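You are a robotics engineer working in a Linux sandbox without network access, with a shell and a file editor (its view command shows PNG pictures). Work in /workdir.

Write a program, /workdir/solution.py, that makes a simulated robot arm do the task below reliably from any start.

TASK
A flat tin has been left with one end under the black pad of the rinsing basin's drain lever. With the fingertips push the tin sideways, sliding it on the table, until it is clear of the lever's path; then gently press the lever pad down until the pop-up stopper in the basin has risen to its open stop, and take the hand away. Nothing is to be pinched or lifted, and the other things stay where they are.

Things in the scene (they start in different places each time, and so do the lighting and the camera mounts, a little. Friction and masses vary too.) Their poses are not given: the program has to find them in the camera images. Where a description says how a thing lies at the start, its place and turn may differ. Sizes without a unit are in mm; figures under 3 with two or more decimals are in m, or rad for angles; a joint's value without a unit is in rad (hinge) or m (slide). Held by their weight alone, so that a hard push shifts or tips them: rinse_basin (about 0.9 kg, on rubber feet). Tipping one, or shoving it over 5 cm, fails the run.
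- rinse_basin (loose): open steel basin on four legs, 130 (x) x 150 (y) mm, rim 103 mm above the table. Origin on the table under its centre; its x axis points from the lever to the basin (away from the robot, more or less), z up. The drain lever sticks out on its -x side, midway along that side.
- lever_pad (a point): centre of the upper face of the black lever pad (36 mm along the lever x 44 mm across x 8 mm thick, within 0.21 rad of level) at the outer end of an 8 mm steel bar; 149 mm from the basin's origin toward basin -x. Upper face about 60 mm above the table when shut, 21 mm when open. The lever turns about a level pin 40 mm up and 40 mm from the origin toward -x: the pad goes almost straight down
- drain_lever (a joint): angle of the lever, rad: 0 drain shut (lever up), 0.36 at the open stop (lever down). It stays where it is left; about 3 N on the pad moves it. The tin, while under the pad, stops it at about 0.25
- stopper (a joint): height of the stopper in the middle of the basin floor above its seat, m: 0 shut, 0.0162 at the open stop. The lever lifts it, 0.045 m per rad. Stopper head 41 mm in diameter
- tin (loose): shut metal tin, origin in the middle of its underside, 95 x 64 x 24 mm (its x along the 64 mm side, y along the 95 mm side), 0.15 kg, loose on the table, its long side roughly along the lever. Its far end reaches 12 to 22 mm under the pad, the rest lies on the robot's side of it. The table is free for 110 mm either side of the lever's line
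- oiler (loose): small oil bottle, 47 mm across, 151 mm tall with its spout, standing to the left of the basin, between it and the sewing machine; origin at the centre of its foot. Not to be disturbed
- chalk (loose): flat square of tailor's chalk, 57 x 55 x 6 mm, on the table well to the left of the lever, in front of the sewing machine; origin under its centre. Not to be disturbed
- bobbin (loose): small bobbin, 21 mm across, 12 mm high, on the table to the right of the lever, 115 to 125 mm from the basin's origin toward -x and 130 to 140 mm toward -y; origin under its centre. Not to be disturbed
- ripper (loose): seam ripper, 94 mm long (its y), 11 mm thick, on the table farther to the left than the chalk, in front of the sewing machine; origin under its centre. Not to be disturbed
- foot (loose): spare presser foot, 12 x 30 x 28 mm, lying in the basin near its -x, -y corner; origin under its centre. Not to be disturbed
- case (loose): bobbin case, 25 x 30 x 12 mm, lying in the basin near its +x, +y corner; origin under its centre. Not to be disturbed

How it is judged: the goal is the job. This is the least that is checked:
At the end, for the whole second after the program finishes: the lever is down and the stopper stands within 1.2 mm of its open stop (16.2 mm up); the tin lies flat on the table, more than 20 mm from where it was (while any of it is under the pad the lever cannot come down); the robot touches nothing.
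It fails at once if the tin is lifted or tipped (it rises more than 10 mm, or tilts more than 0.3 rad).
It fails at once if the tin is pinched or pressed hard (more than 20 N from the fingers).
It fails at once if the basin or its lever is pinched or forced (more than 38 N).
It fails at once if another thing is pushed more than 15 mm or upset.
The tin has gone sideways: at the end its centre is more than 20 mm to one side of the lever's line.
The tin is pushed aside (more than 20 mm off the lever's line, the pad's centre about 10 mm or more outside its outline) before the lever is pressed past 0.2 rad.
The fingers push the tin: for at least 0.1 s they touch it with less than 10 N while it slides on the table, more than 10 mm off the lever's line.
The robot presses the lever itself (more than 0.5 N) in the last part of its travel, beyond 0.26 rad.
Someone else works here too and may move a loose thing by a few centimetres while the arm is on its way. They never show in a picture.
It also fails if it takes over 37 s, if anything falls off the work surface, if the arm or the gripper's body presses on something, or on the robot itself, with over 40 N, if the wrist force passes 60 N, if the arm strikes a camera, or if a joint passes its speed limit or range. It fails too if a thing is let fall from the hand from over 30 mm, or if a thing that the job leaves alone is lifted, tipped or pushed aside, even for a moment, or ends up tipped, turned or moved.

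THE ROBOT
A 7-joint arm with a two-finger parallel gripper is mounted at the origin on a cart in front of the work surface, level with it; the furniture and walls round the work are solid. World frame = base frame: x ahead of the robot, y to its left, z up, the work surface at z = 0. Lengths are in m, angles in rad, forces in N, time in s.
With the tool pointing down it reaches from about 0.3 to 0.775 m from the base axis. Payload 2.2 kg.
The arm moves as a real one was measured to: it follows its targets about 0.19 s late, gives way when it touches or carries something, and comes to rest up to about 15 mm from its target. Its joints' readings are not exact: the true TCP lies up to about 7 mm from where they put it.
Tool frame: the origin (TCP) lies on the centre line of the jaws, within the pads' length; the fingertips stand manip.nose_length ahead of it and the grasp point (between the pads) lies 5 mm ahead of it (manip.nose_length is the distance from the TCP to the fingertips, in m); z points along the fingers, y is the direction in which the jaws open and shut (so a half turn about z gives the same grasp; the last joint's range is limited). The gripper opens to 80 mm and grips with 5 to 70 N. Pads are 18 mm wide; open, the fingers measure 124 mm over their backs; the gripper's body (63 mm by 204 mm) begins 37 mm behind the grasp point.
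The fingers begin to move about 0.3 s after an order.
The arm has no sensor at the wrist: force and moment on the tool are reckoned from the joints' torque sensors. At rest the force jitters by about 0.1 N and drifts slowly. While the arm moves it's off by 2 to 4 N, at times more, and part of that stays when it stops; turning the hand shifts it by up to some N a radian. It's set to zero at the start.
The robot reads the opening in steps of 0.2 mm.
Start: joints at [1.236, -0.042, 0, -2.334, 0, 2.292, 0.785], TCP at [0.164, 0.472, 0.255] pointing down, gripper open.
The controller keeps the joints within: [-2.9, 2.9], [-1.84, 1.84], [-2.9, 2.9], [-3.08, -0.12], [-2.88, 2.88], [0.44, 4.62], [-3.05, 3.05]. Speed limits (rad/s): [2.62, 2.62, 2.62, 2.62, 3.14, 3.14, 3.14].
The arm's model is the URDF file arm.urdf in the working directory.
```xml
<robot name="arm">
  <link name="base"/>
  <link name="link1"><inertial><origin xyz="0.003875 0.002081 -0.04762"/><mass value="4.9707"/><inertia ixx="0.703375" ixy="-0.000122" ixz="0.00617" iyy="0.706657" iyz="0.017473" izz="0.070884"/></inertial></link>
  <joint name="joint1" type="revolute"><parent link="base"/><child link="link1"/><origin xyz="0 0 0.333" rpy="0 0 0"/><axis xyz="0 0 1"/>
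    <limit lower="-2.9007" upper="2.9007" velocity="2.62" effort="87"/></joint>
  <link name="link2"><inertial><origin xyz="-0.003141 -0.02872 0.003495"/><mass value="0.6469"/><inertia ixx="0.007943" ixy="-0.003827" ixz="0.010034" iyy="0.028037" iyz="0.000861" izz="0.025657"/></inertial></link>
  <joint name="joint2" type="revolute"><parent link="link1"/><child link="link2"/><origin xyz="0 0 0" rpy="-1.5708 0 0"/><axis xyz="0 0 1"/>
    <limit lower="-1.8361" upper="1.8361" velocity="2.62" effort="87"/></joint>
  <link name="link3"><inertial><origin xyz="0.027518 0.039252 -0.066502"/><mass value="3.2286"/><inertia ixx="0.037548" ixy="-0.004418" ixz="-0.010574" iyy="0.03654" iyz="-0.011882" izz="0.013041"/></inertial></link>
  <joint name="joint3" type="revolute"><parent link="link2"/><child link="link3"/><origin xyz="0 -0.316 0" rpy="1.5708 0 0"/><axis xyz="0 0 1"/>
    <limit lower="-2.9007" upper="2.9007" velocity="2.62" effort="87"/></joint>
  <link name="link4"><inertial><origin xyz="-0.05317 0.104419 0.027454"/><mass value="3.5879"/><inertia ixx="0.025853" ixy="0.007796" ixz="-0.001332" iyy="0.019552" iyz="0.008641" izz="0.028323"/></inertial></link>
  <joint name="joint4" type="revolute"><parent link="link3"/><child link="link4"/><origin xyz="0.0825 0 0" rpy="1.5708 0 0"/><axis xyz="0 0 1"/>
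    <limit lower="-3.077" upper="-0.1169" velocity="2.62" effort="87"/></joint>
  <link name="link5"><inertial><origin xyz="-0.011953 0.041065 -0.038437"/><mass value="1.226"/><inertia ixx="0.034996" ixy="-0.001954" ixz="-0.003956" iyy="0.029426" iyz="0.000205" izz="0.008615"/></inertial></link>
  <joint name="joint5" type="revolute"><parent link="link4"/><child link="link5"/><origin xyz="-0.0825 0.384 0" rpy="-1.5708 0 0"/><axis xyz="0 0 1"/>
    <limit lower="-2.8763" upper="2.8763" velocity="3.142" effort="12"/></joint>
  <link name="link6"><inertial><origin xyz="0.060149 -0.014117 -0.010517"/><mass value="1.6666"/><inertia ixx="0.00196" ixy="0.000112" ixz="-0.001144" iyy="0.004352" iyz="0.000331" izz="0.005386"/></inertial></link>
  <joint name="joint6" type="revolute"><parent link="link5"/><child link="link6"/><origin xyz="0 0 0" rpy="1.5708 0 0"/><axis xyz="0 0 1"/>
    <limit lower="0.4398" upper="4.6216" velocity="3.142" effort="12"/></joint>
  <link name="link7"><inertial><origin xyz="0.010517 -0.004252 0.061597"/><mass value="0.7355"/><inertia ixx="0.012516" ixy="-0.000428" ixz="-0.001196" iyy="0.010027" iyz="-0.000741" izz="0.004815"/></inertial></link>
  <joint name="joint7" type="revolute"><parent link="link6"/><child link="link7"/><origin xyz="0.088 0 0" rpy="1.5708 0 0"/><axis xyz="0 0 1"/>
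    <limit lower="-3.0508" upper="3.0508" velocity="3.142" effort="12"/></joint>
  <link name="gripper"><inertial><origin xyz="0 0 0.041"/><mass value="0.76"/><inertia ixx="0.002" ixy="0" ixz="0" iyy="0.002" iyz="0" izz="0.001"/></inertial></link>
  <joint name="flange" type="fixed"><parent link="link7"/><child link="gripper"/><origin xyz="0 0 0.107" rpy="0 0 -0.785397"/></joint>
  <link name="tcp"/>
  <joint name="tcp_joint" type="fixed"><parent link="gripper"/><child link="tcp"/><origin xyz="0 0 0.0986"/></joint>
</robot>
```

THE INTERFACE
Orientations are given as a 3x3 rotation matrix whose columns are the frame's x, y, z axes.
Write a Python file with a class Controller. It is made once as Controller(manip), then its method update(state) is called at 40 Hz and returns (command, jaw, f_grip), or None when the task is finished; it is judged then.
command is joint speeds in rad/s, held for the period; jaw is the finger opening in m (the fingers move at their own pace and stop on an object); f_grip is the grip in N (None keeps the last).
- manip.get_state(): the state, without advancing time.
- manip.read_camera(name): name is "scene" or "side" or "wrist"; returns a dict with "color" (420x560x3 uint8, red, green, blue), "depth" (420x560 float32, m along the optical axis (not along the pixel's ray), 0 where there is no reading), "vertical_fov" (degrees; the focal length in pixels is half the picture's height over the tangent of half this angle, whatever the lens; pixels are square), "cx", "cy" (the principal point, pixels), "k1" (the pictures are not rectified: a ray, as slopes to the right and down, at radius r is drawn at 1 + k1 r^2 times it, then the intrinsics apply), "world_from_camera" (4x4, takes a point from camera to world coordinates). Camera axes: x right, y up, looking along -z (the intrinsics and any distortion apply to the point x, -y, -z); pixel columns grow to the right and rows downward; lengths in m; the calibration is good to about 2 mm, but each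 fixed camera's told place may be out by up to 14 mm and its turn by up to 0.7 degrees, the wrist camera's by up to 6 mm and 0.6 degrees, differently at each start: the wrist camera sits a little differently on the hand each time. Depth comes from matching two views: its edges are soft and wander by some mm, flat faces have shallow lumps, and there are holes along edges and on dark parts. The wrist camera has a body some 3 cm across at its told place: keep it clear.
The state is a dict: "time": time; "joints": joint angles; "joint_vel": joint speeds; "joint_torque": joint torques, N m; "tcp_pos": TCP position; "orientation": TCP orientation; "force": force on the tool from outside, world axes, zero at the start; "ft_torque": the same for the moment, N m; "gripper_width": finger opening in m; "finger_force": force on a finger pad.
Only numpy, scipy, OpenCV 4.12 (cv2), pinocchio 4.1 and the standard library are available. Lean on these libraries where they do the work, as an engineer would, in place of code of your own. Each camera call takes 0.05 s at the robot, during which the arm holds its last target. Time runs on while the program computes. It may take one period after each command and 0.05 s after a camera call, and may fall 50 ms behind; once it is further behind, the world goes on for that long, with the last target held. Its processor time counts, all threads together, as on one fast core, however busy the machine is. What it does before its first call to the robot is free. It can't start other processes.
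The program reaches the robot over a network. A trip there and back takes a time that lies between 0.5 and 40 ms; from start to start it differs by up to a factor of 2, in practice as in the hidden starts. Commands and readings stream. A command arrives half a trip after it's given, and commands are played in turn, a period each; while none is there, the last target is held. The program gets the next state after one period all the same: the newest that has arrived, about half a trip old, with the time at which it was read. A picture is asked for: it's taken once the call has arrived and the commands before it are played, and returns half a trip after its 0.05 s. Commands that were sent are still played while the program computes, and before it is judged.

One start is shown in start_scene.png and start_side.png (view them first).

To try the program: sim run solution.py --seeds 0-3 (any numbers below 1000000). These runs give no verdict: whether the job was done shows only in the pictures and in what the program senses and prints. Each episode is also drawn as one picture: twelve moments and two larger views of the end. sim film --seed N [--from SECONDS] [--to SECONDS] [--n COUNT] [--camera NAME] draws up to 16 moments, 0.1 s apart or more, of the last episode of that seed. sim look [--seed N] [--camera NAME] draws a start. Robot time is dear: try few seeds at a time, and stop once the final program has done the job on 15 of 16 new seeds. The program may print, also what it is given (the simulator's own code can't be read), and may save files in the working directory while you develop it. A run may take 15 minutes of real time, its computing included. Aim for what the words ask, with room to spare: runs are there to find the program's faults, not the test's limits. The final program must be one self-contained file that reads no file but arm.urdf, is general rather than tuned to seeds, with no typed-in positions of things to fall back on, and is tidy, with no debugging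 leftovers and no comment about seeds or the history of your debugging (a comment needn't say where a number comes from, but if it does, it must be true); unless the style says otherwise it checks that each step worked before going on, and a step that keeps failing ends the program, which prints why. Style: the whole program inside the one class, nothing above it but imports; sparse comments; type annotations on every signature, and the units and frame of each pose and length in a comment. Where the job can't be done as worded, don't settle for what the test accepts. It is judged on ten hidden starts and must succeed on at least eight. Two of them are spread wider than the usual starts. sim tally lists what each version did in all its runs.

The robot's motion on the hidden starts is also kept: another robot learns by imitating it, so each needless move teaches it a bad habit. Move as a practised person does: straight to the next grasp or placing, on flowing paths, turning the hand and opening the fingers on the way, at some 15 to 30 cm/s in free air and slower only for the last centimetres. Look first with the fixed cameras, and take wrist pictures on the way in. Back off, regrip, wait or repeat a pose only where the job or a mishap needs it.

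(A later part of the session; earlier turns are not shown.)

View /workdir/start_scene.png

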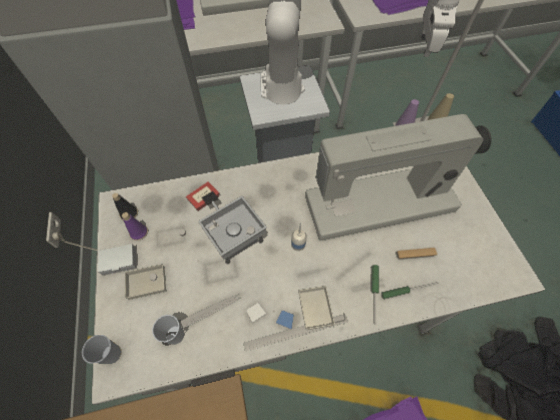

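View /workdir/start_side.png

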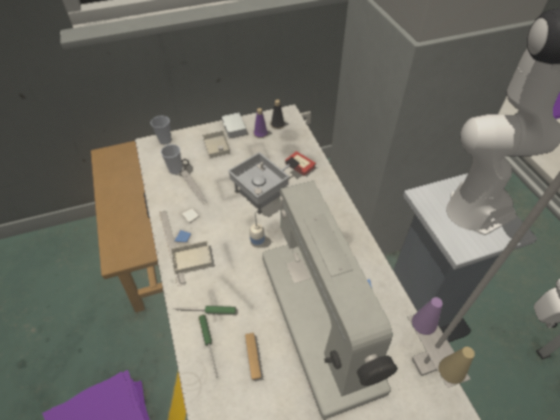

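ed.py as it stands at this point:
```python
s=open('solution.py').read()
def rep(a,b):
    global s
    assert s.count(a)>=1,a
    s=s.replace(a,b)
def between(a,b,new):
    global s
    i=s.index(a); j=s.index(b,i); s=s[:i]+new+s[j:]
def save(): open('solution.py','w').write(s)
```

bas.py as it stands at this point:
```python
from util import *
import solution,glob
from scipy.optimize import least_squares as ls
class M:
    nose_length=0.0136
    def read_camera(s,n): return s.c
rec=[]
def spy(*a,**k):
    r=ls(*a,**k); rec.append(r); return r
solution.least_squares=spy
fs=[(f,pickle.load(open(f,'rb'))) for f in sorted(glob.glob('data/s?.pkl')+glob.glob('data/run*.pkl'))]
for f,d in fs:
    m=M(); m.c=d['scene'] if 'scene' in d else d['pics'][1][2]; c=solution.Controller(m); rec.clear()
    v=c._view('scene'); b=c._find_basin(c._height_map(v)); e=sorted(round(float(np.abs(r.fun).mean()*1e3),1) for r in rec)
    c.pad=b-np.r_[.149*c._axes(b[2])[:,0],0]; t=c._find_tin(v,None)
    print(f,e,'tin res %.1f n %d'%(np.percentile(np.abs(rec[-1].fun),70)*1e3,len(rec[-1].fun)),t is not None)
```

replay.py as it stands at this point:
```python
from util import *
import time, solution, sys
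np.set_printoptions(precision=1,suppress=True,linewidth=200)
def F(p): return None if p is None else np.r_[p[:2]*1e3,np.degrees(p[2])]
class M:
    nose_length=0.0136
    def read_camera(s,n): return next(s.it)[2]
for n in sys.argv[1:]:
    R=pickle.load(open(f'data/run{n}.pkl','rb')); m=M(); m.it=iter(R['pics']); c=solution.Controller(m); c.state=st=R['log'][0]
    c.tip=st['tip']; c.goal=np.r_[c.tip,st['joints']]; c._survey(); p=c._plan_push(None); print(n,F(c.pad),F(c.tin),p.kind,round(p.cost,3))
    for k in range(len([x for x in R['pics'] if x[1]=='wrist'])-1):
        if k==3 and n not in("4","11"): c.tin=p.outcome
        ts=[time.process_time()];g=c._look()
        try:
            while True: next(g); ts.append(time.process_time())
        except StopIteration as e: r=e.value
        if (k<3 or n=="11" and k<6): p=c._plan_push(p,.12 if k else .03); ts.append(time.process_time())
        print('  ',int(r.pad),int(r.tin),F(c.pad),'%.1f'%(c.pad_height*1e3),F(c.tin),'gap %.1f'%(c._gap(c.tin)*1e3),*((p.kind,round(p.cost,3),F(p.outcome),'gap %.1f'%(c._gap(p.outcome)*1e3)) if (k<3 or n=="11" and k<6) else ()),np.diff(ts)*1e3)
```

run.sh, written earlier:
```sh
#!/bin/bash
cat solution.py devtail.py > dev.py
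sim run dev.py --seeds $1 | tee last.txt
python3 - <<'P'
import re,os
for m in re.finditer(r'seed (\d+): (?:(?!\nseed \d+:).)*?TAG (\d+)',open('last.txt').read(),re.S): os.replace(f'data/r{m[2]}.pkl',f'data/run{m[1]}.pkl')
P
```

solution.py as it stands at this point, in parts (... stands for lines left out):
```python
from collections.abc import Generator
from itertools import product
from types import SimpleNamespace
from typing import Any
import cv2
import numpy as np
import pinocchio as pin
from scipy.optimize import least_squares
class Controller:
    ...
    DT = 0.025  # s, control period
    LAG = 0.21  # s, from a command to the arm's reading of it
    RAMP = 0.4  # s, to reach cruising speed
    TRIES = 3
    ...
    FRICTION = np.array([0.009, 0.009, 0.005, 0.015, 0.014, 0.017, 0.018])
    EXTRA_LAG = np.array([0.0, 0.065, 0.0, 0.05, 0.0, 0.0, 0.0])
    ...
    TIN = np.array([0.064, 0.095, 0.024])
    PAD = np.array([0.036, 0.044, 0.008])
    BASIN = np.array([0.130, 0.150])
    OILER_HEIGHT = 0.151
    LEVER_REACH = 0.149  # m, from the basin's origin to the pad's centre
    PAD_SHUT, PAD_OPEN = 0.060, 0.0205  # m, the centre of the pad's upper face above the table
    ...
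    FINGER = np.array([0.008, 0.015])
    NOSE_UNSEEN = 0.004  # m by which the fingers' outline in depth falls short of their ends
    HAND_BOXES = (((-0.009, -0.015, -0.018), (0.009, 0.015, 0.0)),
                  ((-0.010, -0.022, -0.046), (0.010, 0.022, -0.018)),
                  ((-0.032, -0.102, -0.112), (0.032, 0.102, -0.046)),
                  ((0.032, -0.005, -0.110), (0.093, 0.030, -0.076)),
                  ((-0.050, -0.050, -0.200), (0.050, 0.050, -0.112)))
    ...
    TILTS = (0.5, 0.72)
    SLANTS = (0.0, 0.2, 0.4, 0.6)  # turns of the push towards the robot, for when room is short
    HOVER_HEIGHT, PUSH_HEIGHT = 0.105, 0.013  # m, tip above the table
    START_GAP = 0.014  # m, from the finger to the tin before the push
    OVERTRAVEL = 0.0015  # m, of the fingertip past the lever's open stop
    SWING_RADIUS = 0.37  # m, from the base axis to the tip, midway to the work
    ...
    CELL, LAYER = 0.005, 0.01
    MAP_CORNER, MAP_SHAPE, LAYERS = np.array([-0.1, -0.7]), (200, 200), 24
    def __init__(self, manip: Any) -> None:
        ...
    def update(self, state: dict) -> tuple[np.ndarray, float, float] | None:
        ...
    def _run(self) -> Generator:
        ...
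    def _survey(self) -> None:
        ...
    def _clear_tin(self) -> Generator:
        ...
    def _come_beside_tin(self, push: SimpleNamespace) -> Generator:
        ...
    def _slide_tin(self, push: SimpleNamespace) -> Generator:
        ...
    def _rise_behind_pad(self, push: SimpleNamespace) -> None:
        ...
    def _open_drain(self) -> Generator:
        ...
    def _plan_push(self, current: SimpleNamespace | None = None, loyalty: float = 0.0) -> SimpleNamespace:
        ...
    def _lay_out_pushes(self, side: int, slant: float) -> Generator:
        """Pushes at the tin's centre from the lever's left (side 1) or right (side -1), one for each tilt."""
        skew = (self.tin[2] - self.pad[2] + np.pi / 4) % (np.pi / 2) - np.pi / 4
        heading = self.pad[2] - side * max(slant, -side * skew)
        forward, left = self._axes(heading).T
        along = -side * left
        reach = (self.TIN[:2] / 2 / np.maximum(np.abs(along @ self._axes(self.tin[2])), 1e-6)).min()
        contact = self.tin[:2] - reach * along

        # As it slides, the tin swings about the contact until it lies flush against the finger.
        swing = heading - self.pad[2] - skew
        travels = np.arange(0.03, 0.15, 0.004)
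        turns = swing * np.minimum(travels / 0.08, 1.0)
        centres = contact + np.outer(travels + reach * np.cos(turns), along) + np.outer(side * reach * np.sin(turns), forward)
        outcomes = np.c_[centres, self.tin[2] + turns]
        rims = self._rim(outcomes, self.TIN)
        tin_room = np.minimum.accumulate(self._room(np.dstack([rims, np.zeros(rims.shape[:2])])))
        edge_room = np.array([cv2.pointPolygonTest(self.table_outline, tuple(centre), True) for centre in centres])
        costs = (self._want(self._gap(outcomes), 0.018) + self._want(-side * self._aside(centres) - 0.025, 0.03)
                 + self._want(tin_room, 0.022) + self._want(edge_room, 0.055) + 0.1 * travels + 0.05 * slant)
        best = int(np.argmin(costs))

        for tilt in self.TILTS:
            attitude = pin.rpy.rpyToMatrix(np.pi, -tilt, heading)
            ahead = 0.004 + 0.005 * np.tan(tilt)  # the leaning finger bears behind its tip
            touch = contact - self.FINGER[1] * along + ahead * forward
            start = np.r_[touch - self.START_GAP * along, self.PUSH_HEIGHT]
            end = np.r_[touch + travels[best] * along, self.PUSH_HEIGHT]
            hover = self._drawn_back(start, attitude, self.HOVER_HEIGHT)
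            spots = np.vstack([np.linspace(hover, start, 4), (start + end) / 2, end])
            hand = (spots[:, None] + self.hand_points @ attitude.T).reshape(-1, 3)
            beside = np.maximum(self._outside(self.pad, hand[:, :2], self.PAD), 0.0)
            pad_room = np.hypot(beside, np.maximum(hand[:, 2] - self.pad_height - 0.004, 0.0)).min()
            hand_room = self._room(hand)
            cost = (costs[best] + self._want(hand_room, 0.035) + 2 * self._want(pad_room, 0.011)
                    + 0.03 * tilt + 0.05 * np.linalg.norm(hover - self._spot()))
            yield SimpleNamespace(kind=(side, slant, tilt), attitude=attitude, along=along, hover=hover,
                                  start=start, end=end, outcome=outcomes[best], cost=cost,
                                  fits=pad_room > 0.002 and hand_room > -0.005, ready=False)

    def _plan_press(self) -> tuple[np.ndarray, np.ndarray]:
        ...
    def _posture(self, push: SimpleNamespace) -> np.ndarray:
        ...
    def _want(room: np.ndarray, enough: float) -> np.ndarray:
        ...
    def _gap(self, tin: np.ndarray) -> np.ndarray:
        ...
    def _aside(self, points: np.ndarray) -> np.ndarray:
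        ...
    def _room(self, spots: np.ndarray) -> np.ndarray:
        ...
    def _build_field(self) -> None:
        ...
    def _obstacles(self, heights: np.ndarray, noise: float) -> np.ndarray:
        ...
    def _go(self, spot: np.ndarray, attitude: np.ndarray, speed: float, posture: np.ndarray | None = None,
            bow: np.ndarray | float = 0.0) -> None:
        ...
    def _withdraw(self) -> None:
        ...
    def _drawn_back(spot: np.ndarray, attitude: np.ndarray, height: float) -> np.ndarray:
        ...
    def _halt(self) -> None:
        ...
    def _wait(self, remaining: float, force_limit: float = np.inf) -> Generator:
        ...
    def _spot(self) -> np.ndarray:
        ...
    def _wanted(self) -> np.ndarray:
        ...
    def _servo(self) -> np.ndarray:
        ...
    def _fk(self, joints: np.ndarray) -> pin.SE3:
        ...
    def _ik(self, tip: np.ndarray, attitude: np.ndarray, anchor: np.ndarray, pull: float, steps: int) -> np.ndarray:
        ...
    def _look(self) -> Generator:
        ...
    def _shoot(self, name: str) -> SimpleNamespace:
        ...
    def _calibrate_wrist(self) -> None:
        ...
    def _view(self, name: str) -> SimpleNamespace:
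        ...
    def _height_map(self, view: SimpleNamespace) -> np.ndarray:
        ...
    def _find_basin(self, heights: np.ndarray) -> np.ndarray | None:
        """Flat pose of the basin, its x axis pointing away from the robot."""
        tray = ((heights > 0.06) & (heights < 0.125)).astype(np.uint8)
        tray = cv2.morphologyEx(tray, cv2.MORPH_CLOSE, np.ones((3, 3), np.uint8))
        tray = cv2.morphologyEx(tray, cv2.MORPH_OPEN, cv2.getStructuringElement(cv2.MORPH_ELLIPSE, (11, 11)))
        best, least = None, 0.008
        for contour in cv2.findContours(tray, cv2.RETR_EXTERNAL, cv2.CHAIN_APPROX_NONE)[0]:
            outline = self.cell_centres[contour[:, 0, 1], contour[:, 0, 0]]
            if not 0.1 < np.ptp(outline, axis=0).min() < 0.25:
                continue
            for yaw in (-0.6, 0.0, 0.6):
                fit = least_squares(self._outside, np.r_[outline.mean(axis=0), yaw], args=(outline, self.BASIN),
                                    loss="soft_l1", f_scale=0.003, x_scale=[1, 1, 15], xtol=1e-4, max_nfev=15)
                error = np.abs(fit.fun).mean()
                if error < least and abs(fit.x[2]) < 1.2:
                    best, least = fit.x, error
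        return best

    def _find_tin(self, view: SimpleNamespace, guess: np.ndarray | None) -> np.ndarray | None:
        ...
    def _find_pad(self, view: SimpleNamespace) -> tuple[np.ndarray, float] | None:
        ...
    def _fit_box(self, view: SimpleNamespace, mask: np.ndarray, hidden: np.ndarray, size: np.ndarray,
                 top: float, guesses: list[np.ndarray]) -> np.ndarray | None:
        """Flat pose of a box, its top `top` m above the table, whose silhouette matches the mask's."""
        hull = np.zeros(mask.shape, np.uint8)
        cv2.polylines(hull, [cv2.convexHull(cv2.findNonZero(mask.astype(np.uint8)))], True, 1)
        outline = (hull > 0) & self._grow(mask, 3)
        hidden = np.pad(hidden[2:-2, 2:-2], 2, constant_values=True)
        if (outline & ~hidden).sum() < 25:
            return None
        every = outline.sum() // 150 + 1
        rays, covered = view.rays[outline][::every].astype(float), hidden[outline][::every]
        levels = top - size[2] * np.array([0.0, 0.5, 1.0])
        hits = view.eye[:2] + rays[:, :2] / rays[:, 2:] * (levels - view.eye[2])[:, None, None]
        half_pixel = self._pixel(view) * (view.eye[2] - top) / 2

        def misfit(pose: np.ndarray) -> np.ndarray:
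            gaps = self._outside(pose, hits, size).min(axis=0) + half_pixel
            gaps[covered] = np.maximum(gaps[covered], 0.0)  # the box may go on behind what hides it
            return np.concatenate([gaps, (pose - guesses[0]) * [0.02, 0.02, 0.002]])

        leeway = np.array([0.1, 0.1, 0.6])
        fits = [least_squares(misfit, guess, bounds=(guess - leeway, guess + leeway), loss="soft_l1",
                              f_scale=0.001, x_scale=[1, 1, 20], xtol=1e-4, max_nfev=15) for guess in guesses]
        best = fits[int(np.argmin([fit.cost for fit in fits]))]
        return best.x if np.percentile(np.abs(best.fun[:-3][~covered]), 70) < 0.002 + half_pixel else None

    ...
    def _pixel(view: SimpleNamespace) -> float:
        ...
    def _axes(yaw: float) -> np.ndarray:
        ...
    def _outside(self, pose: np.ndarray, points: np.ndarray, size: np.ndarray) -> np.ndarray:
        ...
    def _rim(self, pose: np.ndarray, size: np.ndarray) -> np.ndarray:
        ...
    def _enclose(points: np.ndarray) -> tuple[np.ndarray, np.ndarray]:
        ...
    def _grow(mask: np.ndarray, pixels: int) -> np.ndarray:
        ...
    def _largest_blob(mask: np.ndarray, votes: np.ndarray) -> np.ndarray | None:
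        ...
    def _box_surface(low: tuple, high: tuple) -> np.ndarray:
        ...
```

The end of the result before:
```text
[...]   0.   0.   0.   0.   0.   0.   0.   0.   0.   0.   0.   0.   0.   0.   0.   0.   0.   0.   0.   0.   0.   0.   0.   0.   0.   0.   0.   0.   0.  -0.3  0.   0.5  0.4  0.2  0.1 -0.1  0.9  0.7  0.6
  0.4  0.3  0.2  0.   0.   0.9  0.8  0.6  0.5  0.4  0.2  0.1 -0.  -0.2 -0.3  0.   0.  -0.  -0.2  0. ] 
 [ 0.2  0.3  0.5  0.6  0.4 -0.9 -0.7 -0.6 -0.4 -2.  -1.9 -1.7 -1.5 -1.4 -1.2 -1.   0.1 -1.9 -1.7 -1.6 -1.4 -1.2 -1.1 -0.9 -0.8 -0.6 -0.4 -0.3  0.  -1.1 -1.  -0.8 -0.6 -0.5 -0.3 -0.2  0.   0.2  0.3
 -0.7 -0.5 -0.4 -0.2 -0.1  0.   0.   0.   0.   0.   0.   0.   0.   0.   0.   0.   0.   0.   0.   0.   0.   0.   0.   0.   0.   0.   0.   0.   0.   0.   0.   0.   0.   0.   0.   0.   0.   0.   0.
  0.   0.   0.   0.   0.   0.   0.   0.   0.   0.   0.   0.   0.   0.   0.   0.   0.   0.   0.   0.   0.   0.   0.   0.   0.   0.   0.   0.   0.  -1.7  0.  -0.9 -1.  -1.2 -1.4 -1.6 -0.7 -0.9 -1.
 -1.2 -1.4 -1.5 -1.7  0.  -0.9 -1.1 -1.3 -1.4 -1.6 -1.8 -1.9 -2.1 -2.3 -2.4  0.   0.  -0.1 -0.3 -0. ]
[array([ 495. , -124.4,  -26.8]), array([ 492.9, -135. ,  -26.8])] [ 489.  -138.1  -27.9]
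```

```bash
cd /workdir; python3 - <<'E'
from ed import *
between("        every = outline.sum()","        levels = top","        rays, covered = view.rays[outline].astype(float), hidden[outline]\n")
rep("            pad_room = np.hypot(beside, np.maximum(hand[:, 2] - self.pad_height - 0.004, 0.0)).min()\n","            over = np.abs(hand[:, 2] - self.pad_height + self.PAD[2] / 2) - self.PAD[2]\n            pad_room = np.hypot(beside, np.maximum(over, 0.0)).min()\n")
rep("cv2.MORPH_CLOSE, np.ones((3, 3), np.uint8))","cv2.MORPH_CLOSE, np.ones((4, 4), np.uint8))".replace("4, 4","5, 5"))
save()
E
python3 dbg.py 2>&1| head -10; python3 bas.py; python3 replay.py 4 11 12 22 | cut -c1-190
```

```text
[array([ 416. , -318.6,  -34.3]), array([ 443.4, -252. ,  -34.3])] [ 426.6 -252.7  -24.8]
[array([ 495. , -124.4,  -26.8]), array([ 492.9, -135. ,  -26.8])] [ 495.4 -124.9  -26.4]
(-1, 0.0, 0.5) 0.39 [ 536.8 -118.5  -24.7] [20.5 16.1 -1.5 41.7 14.3 48. ]
(-1, 0.0, 0.72) 0.39 [ 536.8 -118.5  -24.7] [20.5 25.2 -1.5 41.7 14.3 48. ]
(-1, 0.2, 0.5) 0.31 [ 532.4 -116.8  -22.6] [27.4 13.   1.5 40.8 14.3 48. ]
(-1, 0.2, 0.72) 0.33 [ 532.4 -116.8  -22.6] [23.2 21.4  1.5 40.8 14.3 48. ]
(-1, 0.4, 0.5) 0.22 [ 521.3 -111.3  -16.9] [28.   9.   9.9 39.8 13.7 52. ]
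(-1, 0.4, 0.72) 0.21 [ 521.3 -111.3  -16.9] [30.1 15.   9.9 39.8 13.7 52. ]
(-1, 0.6, 0.5) 0.25 [ 505.3 -106.3   -8.7] [34.2  7.  21.1 35.7 13.7 60. ]
(-1, 0.6, 0.72) 0.22 [ 505.3 -106.3   -8.7] [39.   9.3 21.1 35.7 13.7 60. ]
data/run0.pkl [2.6, 2.6, 2.6] tin res 1.9 n 67 True
data/run1.pkl [3.2, 3.2, 3.2] tin res 1.6 n 71 True
data/run11.pkl [2.5, 2.5, 8.3] tin res 2.0 n 67 True
data/run12.pkl [2.5, 2.5, 7.9] tin res 2.2 n 67 True
data/run2.pkl [2.8, 2.8, 2.8] tin res 1.5 n 74 True
data/run22.pkl [2.4, 2.4, 7.8] tin res 1.4 n 63 True
data/run3.pkl [2.5, 2.5, 2.5] tin res 1.8 n 68 True
data/run4.pkl [2.4, 2.4, 7.4] tin res 1.8 n 70 True
data/s0.pkl [1.9, 1.9, 1.9] tin res 1.9 n 71 True
data/s1.pkl [3.6, 3.6, 3.7] tin res 1.6 n 71 True
data/s2.pkl [2.7, 2.7, 2.7] tin res 1.5 n 73 True
data/s3.pkl [2.9, 2.9, 2.9] tin res 1.8 n 69 True
data/s4.pkl [2.8, 2.8, 7.9] tin res 1.7 n 71 True
data/s5.pkl [2.7, 2.7, 2.7] tin res 1.2 n 75 True
4 [ 557.  -186.5  -31.1] [ 516.7 -153.2  -25.4] (-1, 0.4, 0.72) 0.22
   1 1 [ 562.3 -178.8  -29.3] 57.2 [ 526.  -150.   -24.5] gap -6.1 (-1, 0.4, 0.72) 0.221 [ 522.  -104.1  -14.1] gap 10.4 [15.8 14.3  6.5]
   1 1 [ 561.1 -181.9  -31.2] 57.2 [ 522.6 -149.4  -24.7] gap -3.3 (-1, 0.4, 0.72) 0.208 [ 521.3 -111.3  -16.9] gap 9.9 [12.8 14.   6.5]
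   1 1 [ 561.3 -182.7  -31. ] 57.1 [ 521.6 -149.4  -26.3] gap -1.2 (-1, 0.4, 0.72) 0.183 [ 519.5 -111.3  -17.7] gap 12.6 [15.3 14.   6.9]
   1 1 [ 562.3 -183.2  -31.5] 57.2 [ 533.8 -117.8  -21.8] gap 0.9 [17.9 15.1]
   1 1 [ 562.1 -182.1  -31.7] 57.3 [ 533.5 -118.2  -22.4] gap 0.5 [13.6 17.6]
   1 1 [ 560.2 -180.8  -30.6] 57.2 [ 531.2 -118.4  -22.1] gap 0.1 [17.8 17.3]
   1 1 [ 559.8 -180.6  -31.3] 57.3 [ 531.1 -118.2  -22. ] gap -0.2 [14.3 13.6]
   1 1 [ 564.  -195.7  -25.7] 21.7 [ 531.9 -114.5  -21.8] gap 11.0 [14.1 14.3]
   1 1 [ 563.4 -196.3  -25.1] 21.7 [ 530.7 -116.5  -21.7] gap 10.8 [13.8 16.2]
   1 1 [ 563.4 -196.1  -26. ] 21.8 [ 530.8 -115.8  -21.5] gap 10.9 [13.8 13.5]
11 [ 450.  -350.   -39.7] [ 411.1 -329.4  -31.5] (-1, 0.0, 0.5) 0.069
   0 1 [ 452.8 -344.9  -39.7] 60.0 [ 414.  -324.3  -33.8] gap -7.4 (-1, 0.0, 0.5) 0.068 [ 468.5 -242.9  -33.8] gap 20.5 [15.3 13.7  6.8]
   0 1 [ 453.1 -341.9  -39.7] 60.0 [ 414.2 -321.3  -34. ] gap -7.4 (-1, 0.0, 0.5) 0.068 [ 469. -240.  -34.] gap 20.4 [12.  15.3  6.5]
   1 1 [ 455.7 -340.5  -41.6] 60.1 [ 414.5 -318.3  -32.2] gap -5.0 (-1, 0.0, 0.5) 0.068 [ 466.7 -235.4  -32.2] gap 20.0 [13.5 13.8  6.4]
   1 1 [ 454.5 -344.3  -40.8] 60.2 [ 414.1 -321.3  -34. ] gap -5.1 (-1, 0.0, 0.5) 0.068 [ 466.6 -243.3  -34. ] gap 17.4 [12.6 14.1  6.7]
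   1 1 [ 454.7 -343.1  -41.3] 60.2 [ 415.  -320.2  -34. ] gap -5.5 (-1, 0.0, 0.5) 0.068 [ 469.7 -239.   -34. ] gap 21.1 [13.4 14.   7.3]
   1 1 [ 455.9 -341.7  -42. ] 60.1 [ 416.  -318.6  -34.3] gap -5.4 (-1, 0.0, 0.5) 0.068 [ 469.  -240.9  -34.3] gap 17.3 [15.1 13.7  6.8]
   1 1 [ 454.9 -341.4  -41.5] 60.4 [ 426.6 -252.7  -24.8] gap 17.6 [20.4 13.7]
   1 1 [ 454.9 -341.8  -40.3] 21.6 [ 432.7 -235.   -24.4] gap 24.2 [17.7 13.9]
   1 1 [ 455.3 -342.2  -40.9] 21.8 [ 433.5 -236.3  -24.1] gap 23.5 [12.8 14.2]
12 [ 499.4 -227.5  -30.5] [ 454.3 -200.5  -21.9] (-1, 0.0, 0.5) 0.063
   1 1 [ 502.7 -229.6  -23.9] 58.6 [ 461.  -203.1  -22.9] gap -1.6 (-1, 0.0, 0.5) 0.062 [ 492.9 -127.6  -22.9] gap 20.0 [16.  13.9  7. ]
   1 1 [ 501.2 -231.1  -30.3] 58.5 [ 460.1 -201.6  -22.9] gap -2.5 (-1, 0.0, 0.5) 0.062 [ 492.  -126.1  -22.9] gap 19.5 [13.9 15.4  6.4]
   1 1 [ 502.3 -229.8  -29. ] 58.4 [ 461.4 -199.   -23.2] gap -2.1 (-1, 0.0, 0.5) 0.062 [ 492.1 -127.3  -23.2] gap 17.5 [19.8 13.8  6.5]
   1 1 [ 503.4 -230.3  -28.8] 58.5 [ 497.  -125.   -26.3] gap 20.4 [17.4 17.2]
   1 1 [ 505.4 -232.4  -28.9] 21.7 [ 495.  -124.4  -26.8] gap 20.9 [20.  14.5]
   1 1 [ 505.3 -232.3  -29.1] 21.6 [ 495.4 -124.9  -26.4] gap 20.6 [16.2 14.3]
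22 [ 551.3 -332.5   33.5] [ 511.2 -351.7   27.4] (1, 0.0, 0.5) 0.066
   0 0 [ 551.3 -332.5   33.5] 60.0 [ 511.2 -351.7   27.4] gap -7.1 (1, 0.0, 0.5) 0.066 [ 554.4 -435.2   27.4] gap 19.4 [ 5.6 14.5  6.9]
   1 1 [ 561.9 -344.4   36.9] 58.0 [ 523.1 -365.1   28. ] gap -8.0 (1, 0.0, 0.5) 0.067 [ 567.2 -448.1   28. ] gap 19.7 [13.6 15.4  6.5]
   1 1 [ 560.8 -343.9   37. ] 58.0 [ 522.4 -364.8   28.3] gap -8.2 (1, 0.0, 0.5) 0.067 [ 567.  -447.6   28.3] gap 20.0 [14.1 13.7  6.5]
   1 1 [ 559.7 -346.3   35.3] 58.1 [ 570.3 -446.7   35.6] gap 18.3 [14.2 14. ]
   1 1 [ 561.2 -344.2   36.3] 21.6 [ 570.8 -447.1   35.4] gap 19.4 [12.8 13.8]
   1 1 [ 561.4 -344.3   35.5] 21.6 [ 571.  -447.3   35.4] gap 20.0 [14.3 13.8]
```

```bash
cd /workdir; sed -i 's/70) < 0.002 + half_pixel/70) < 0.003 + half_pixel/' solution.py; for s in 4 11 1 7; do ./run.sh $s; done | grep -v "step "; sim tally | tail -2
```

```text
seed 4: ran (11.18 s)
  peaks (forces smoothed over 0.04 s; joint_speed as a share of its limit): {'wrist_N': 5.78, 'joint_speed': 0.32}
  printed:
    Done: the tin is aside and the lever is down.
    TAG 16530136 cal [ 1.4 -0.4  4.9]
    0.00 scene pad [ 557.  -186.5  -31.1] tin [ 516.7 -153.2  -25.4]
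    0.00 plan (-1, 0.4, 0.72) cost 0.220 [ 513.8 -232.3   13. ] [ 521.2 -180.9   13. ] exp [ 514.9 -115.1  -17.2]
    2.70 look 1 1 at [413.9 -65.  147.7] table 0.7 pad [ 561.1 -176.8  -31.1] h 57.4 tin [ 525.7 -148.   -24.2] gap -7.4 aside 6.3
    3.53 look 1 1 at [ 467.3 -222.    91.9] table 1.1 pad [ 560.3 -178.6  -32. ] h 57.1 tin [ 522.3 -145.5  -24.4] gap -3.9 aside 7.9
    3.98 look 1 1 at [ 492.4 -215.4   57. ] table 1.4 pad [ 560.4 -178.9  -33.4] h 57.1 tin [ 522.7 -145.3  -24.4] gap -4.3 aside 7.4
    4.33 slide (-1, 0.4, 0.72) cost 0.216 from [ 522.7 -145.3  -24.4] exp [ 524.2 -103.2  -17.1] gap 9.8
    6.13 look 1 1 at [ 486.5 -176.5   75.5] table 1.5 pad [ 561.3 -179.2  -32.7] h 57.2 tin [ 533.5 -101.2  -22. ] gap 7.3 aside 50.6
    8.51 withdraw from [ 568.1 -179.7   26.8] F [0.5 7.9 0.6] trim [-0.5 -5.6 -4.2]
    9.56 look 1 1 at [ 512.7 -174.6   99.2] table 1.4 pad [ 563.1 -181.   -29.2] h 21.7 tin [ 532.5 -104.   -22.1] gap 8.7 aside 52.2
seed 4 drawn, picture: /workdir/pics/film_18_4.png
1 run
seed 11: ran (12.09 s)
  peaks (forces smoothed over 0.04 s; joint_speed as a share of its limit): {'wrist_N': 7.69, 'joint_speed': 0.48}
  printed:
    Done: the tin is aside and the lever is down.
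    TAG 16547542 cal [-4.4  0.8  1.7]
    0.00 scene pad [ 450.  -350.   -39.7] tin [ 411.1 -329.4  -31.5]
    0.00 plan (-1, 0.0, 0.5) cost 0.069 [ 376.9 -398.2   13. ] [ 433.3 -306.1   13. ] exp [ 460.3 -249.3  -31.5]
    3.13 look 0 1 at [ 380.4 -201.7  139.4] table 1.0 pad [ 453.4 -347.2  -39.7] h 60.0 tin [ 414.6 -326.6  -33.4] gap -7.4 aside -9.0
    3.86 look 1 1 at [ 344.  -373.7  103.9] table 1.1 pad [ 452.4 -345.4  -46.3] h 60.2 tin [ 414.6 -322.   -33.5] gap -7.5 aside -11.2
    4.31 look 1 1 at [ 362.  -376.5   62.3] table 1.5 pad [ 456.2 -341.   -43.8] h 60.2 tin [ 417.1 -318.3  -33.4] gap -6.7 aside -10.7
    4.66 slide (-1, 0.0, 0.5) cost 0.027 from [ 417.1 -318.3  -33.4] exp [ 471.1 -236.5  -33.4] gap 19.9
    7.12 look 1 1 at [ 419.6 -294.    73.1] table 2.0 pad [ 456.  -342.6  -40.8] h 60.4 tin [ 478.2 -235.9  -37.9] gap 26.2 aside 95.3
    9.47 withdraw from [ 460.9 -348.6   24.7] F [-8.3  4.6  5.6] trim [ 4.1  2.8 -4.6]
    10.47 look 1 1 at [ 435.2 -325.4  100.5] table 1.9 pad [ 457.  -344.2  -41.3] h 21.8 tin [ 475.4 -234.2  -38.4] gap 26.1 aside 94.8
seed 11 drawn, picture: /workdir/pics/film_19_11.png
1 run
seed 1: ran (11.56 s)
  peaks (forces smoothed over 0.04 s; joint_speed as a share of its limit): {'wrist_N': 7.55, 'joint_speed': 0.36}
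  printed:
    Done: the tin is aside and the lever is down.
    TAG 16562621 cal [-1.8 -4.5 -1. ]
    0.00 scene pad [ 541.3 -214.2    6.7] tin [ 489.2 -213.     8.7]
    0.00 plan (1, 0.0, 0.72) cost 0.081 [ 488.6 -136.1   13. ] [ 501.2 -243.3   13. ] exp [ 498.4 -306.6    6.7]
    2.40 look 0 1 at [383.9  14.1 146.5] table 0.5 pad [ 543.4 -211.3    6.7] h 60.0 tin [ 491.3 -210.2    7.8] gap 1.1 aside 7.3
    3.23 look 1 1 at [ 434.7 -142.8   90.9] table 1.0 pad [ 538.1 -205.1    9.1] h 59.0 tin [ 488.3 -205.1    8.6] gap -0.9 aside 7.9
    3.68 look 1 1 at [ 459.4 -128.1   57.8] table 1.3 pad [ 538.5 -206.3    8.2] h 58.8 tin [ 487.7 -206.3    8.5] gap 0.1 aside 7.2
    4.03 slide (1, 0.0, 0.72) cost 0.054 from [ 487.7 -206.3    8.5] exp [ 500.9 -299.4    8.2] gap 17.3
    6.48 look 1 1 at [ 464.1 -234.    72.5] table 0.9 pad [ 535.5 -207.3    7. ] h 59.1 tin [ 503.7 -299.4   15.6] gap 13.8 aside -87.5
    8.88 withdraw from [ 541.4 -205.7   26.7] F [-6.8 -3.3  1.8] trim [ 2.6  5.3 -3. ]
    9.93 look 1 1 at [ 491.4 -226.1  104.4] table -0.2 pad [ 534.7 -207.8    7.9] h 21.6 tin [ 502.  -300.8   15.5] gap 14.3 aside -87.7
seed 1 drawn, picture: /workdir/pics/film_20_1.png
1 run
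seed 7: ran (11.72 s, 0.05 s of it while the program computed)
  peaks (forces smoothed over 0.04 s; joint_speed as a share of its limit): {'wrist_N': 6.74, 'joint_speed': 0.27}
  printed:
    Done: the tin is aside and the lever is down.
    TAG 16579370 cal [ 1.  -2.5 -2. ]
    0.00 scene pad [ 438.2 -201.3  -12.3] tin [ 393.3 -204.4   -8.6]
    0.00 plan (-1, 0.0, 0.5) cost 0.064 [ 388.6 -281.    13. ] [ 405.8 -166.3   13. ] exp [ 408.5 -103.5   -8.6]
    2.81 look 0 1 at [371.  -95.4 151.2] table 0.7 pad [ 444.  -212.4  -12.3] h 60.0 tin [ 399.1 -215.5   -6.2] gap -7.0 aside -12.6
    3.53 look 1 1 at [ 357.7 -283.7  104.3] table 1.1 pad [ 441.2 -210.7  -13.3] h 59.0 tin [ 396.1 -212.5   -5.8] gap -7.0 aside -12.1
    3.98 look 1 1 at [ 379.5 -279.5   60.8] table 1.2 pad [ 441.5 -209.8  -13.1] h 58.9 tin [ 396.1 -211.    -6. ] gap -6.5 aside -11.5
    4.33 slide (-1, 0.0, 0.5) cost 0.027 from [ 396.1 -211.    -6. ] exp [ 406.3 -113.6   -6. ] gap 18.6
    6.78 look 1 1 at [ 384.9 -191.8   76.4] table 1.1 pad [ 442.5 -210.4  -11.2] h 59.1 tin [ 412.6 -110.6  -12. ] gap 22.1 aside 92.0
    9.08 withdraw from [ 450.  -211.5   24.3] F [-6.2 -1.8  5.7] trim [ 2.6  1.2 -2.8]
    10.08 look 1 1 at [ 417.7 -206.5  102.8] table 1.5 pad [ 445.1 -211.5  -10.2] h 21.7 tin [ 410.9 -110.6  -12.3] gap 22.7 aside 93.3
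seed 7 drawn, picture: /workdir/pics/film_21_7.png
1 run
version 6, dev.py: 4 runs, on seeds 1,4,7,11; peak wrist force 8 N, highest fall 0 mm, largest shift of a thing to be left alone 0 mm
The program as it stands hasn't run.
```

```bash
cd /workdir; python3 an.py 4; cp pics/a.png pics/c.png; cp pics/b.png pics/d.png; python3 an.py 7
```

View /workdir/pics/c.png

View /workdir/pics/d.png

View /workdir/pics/a.png

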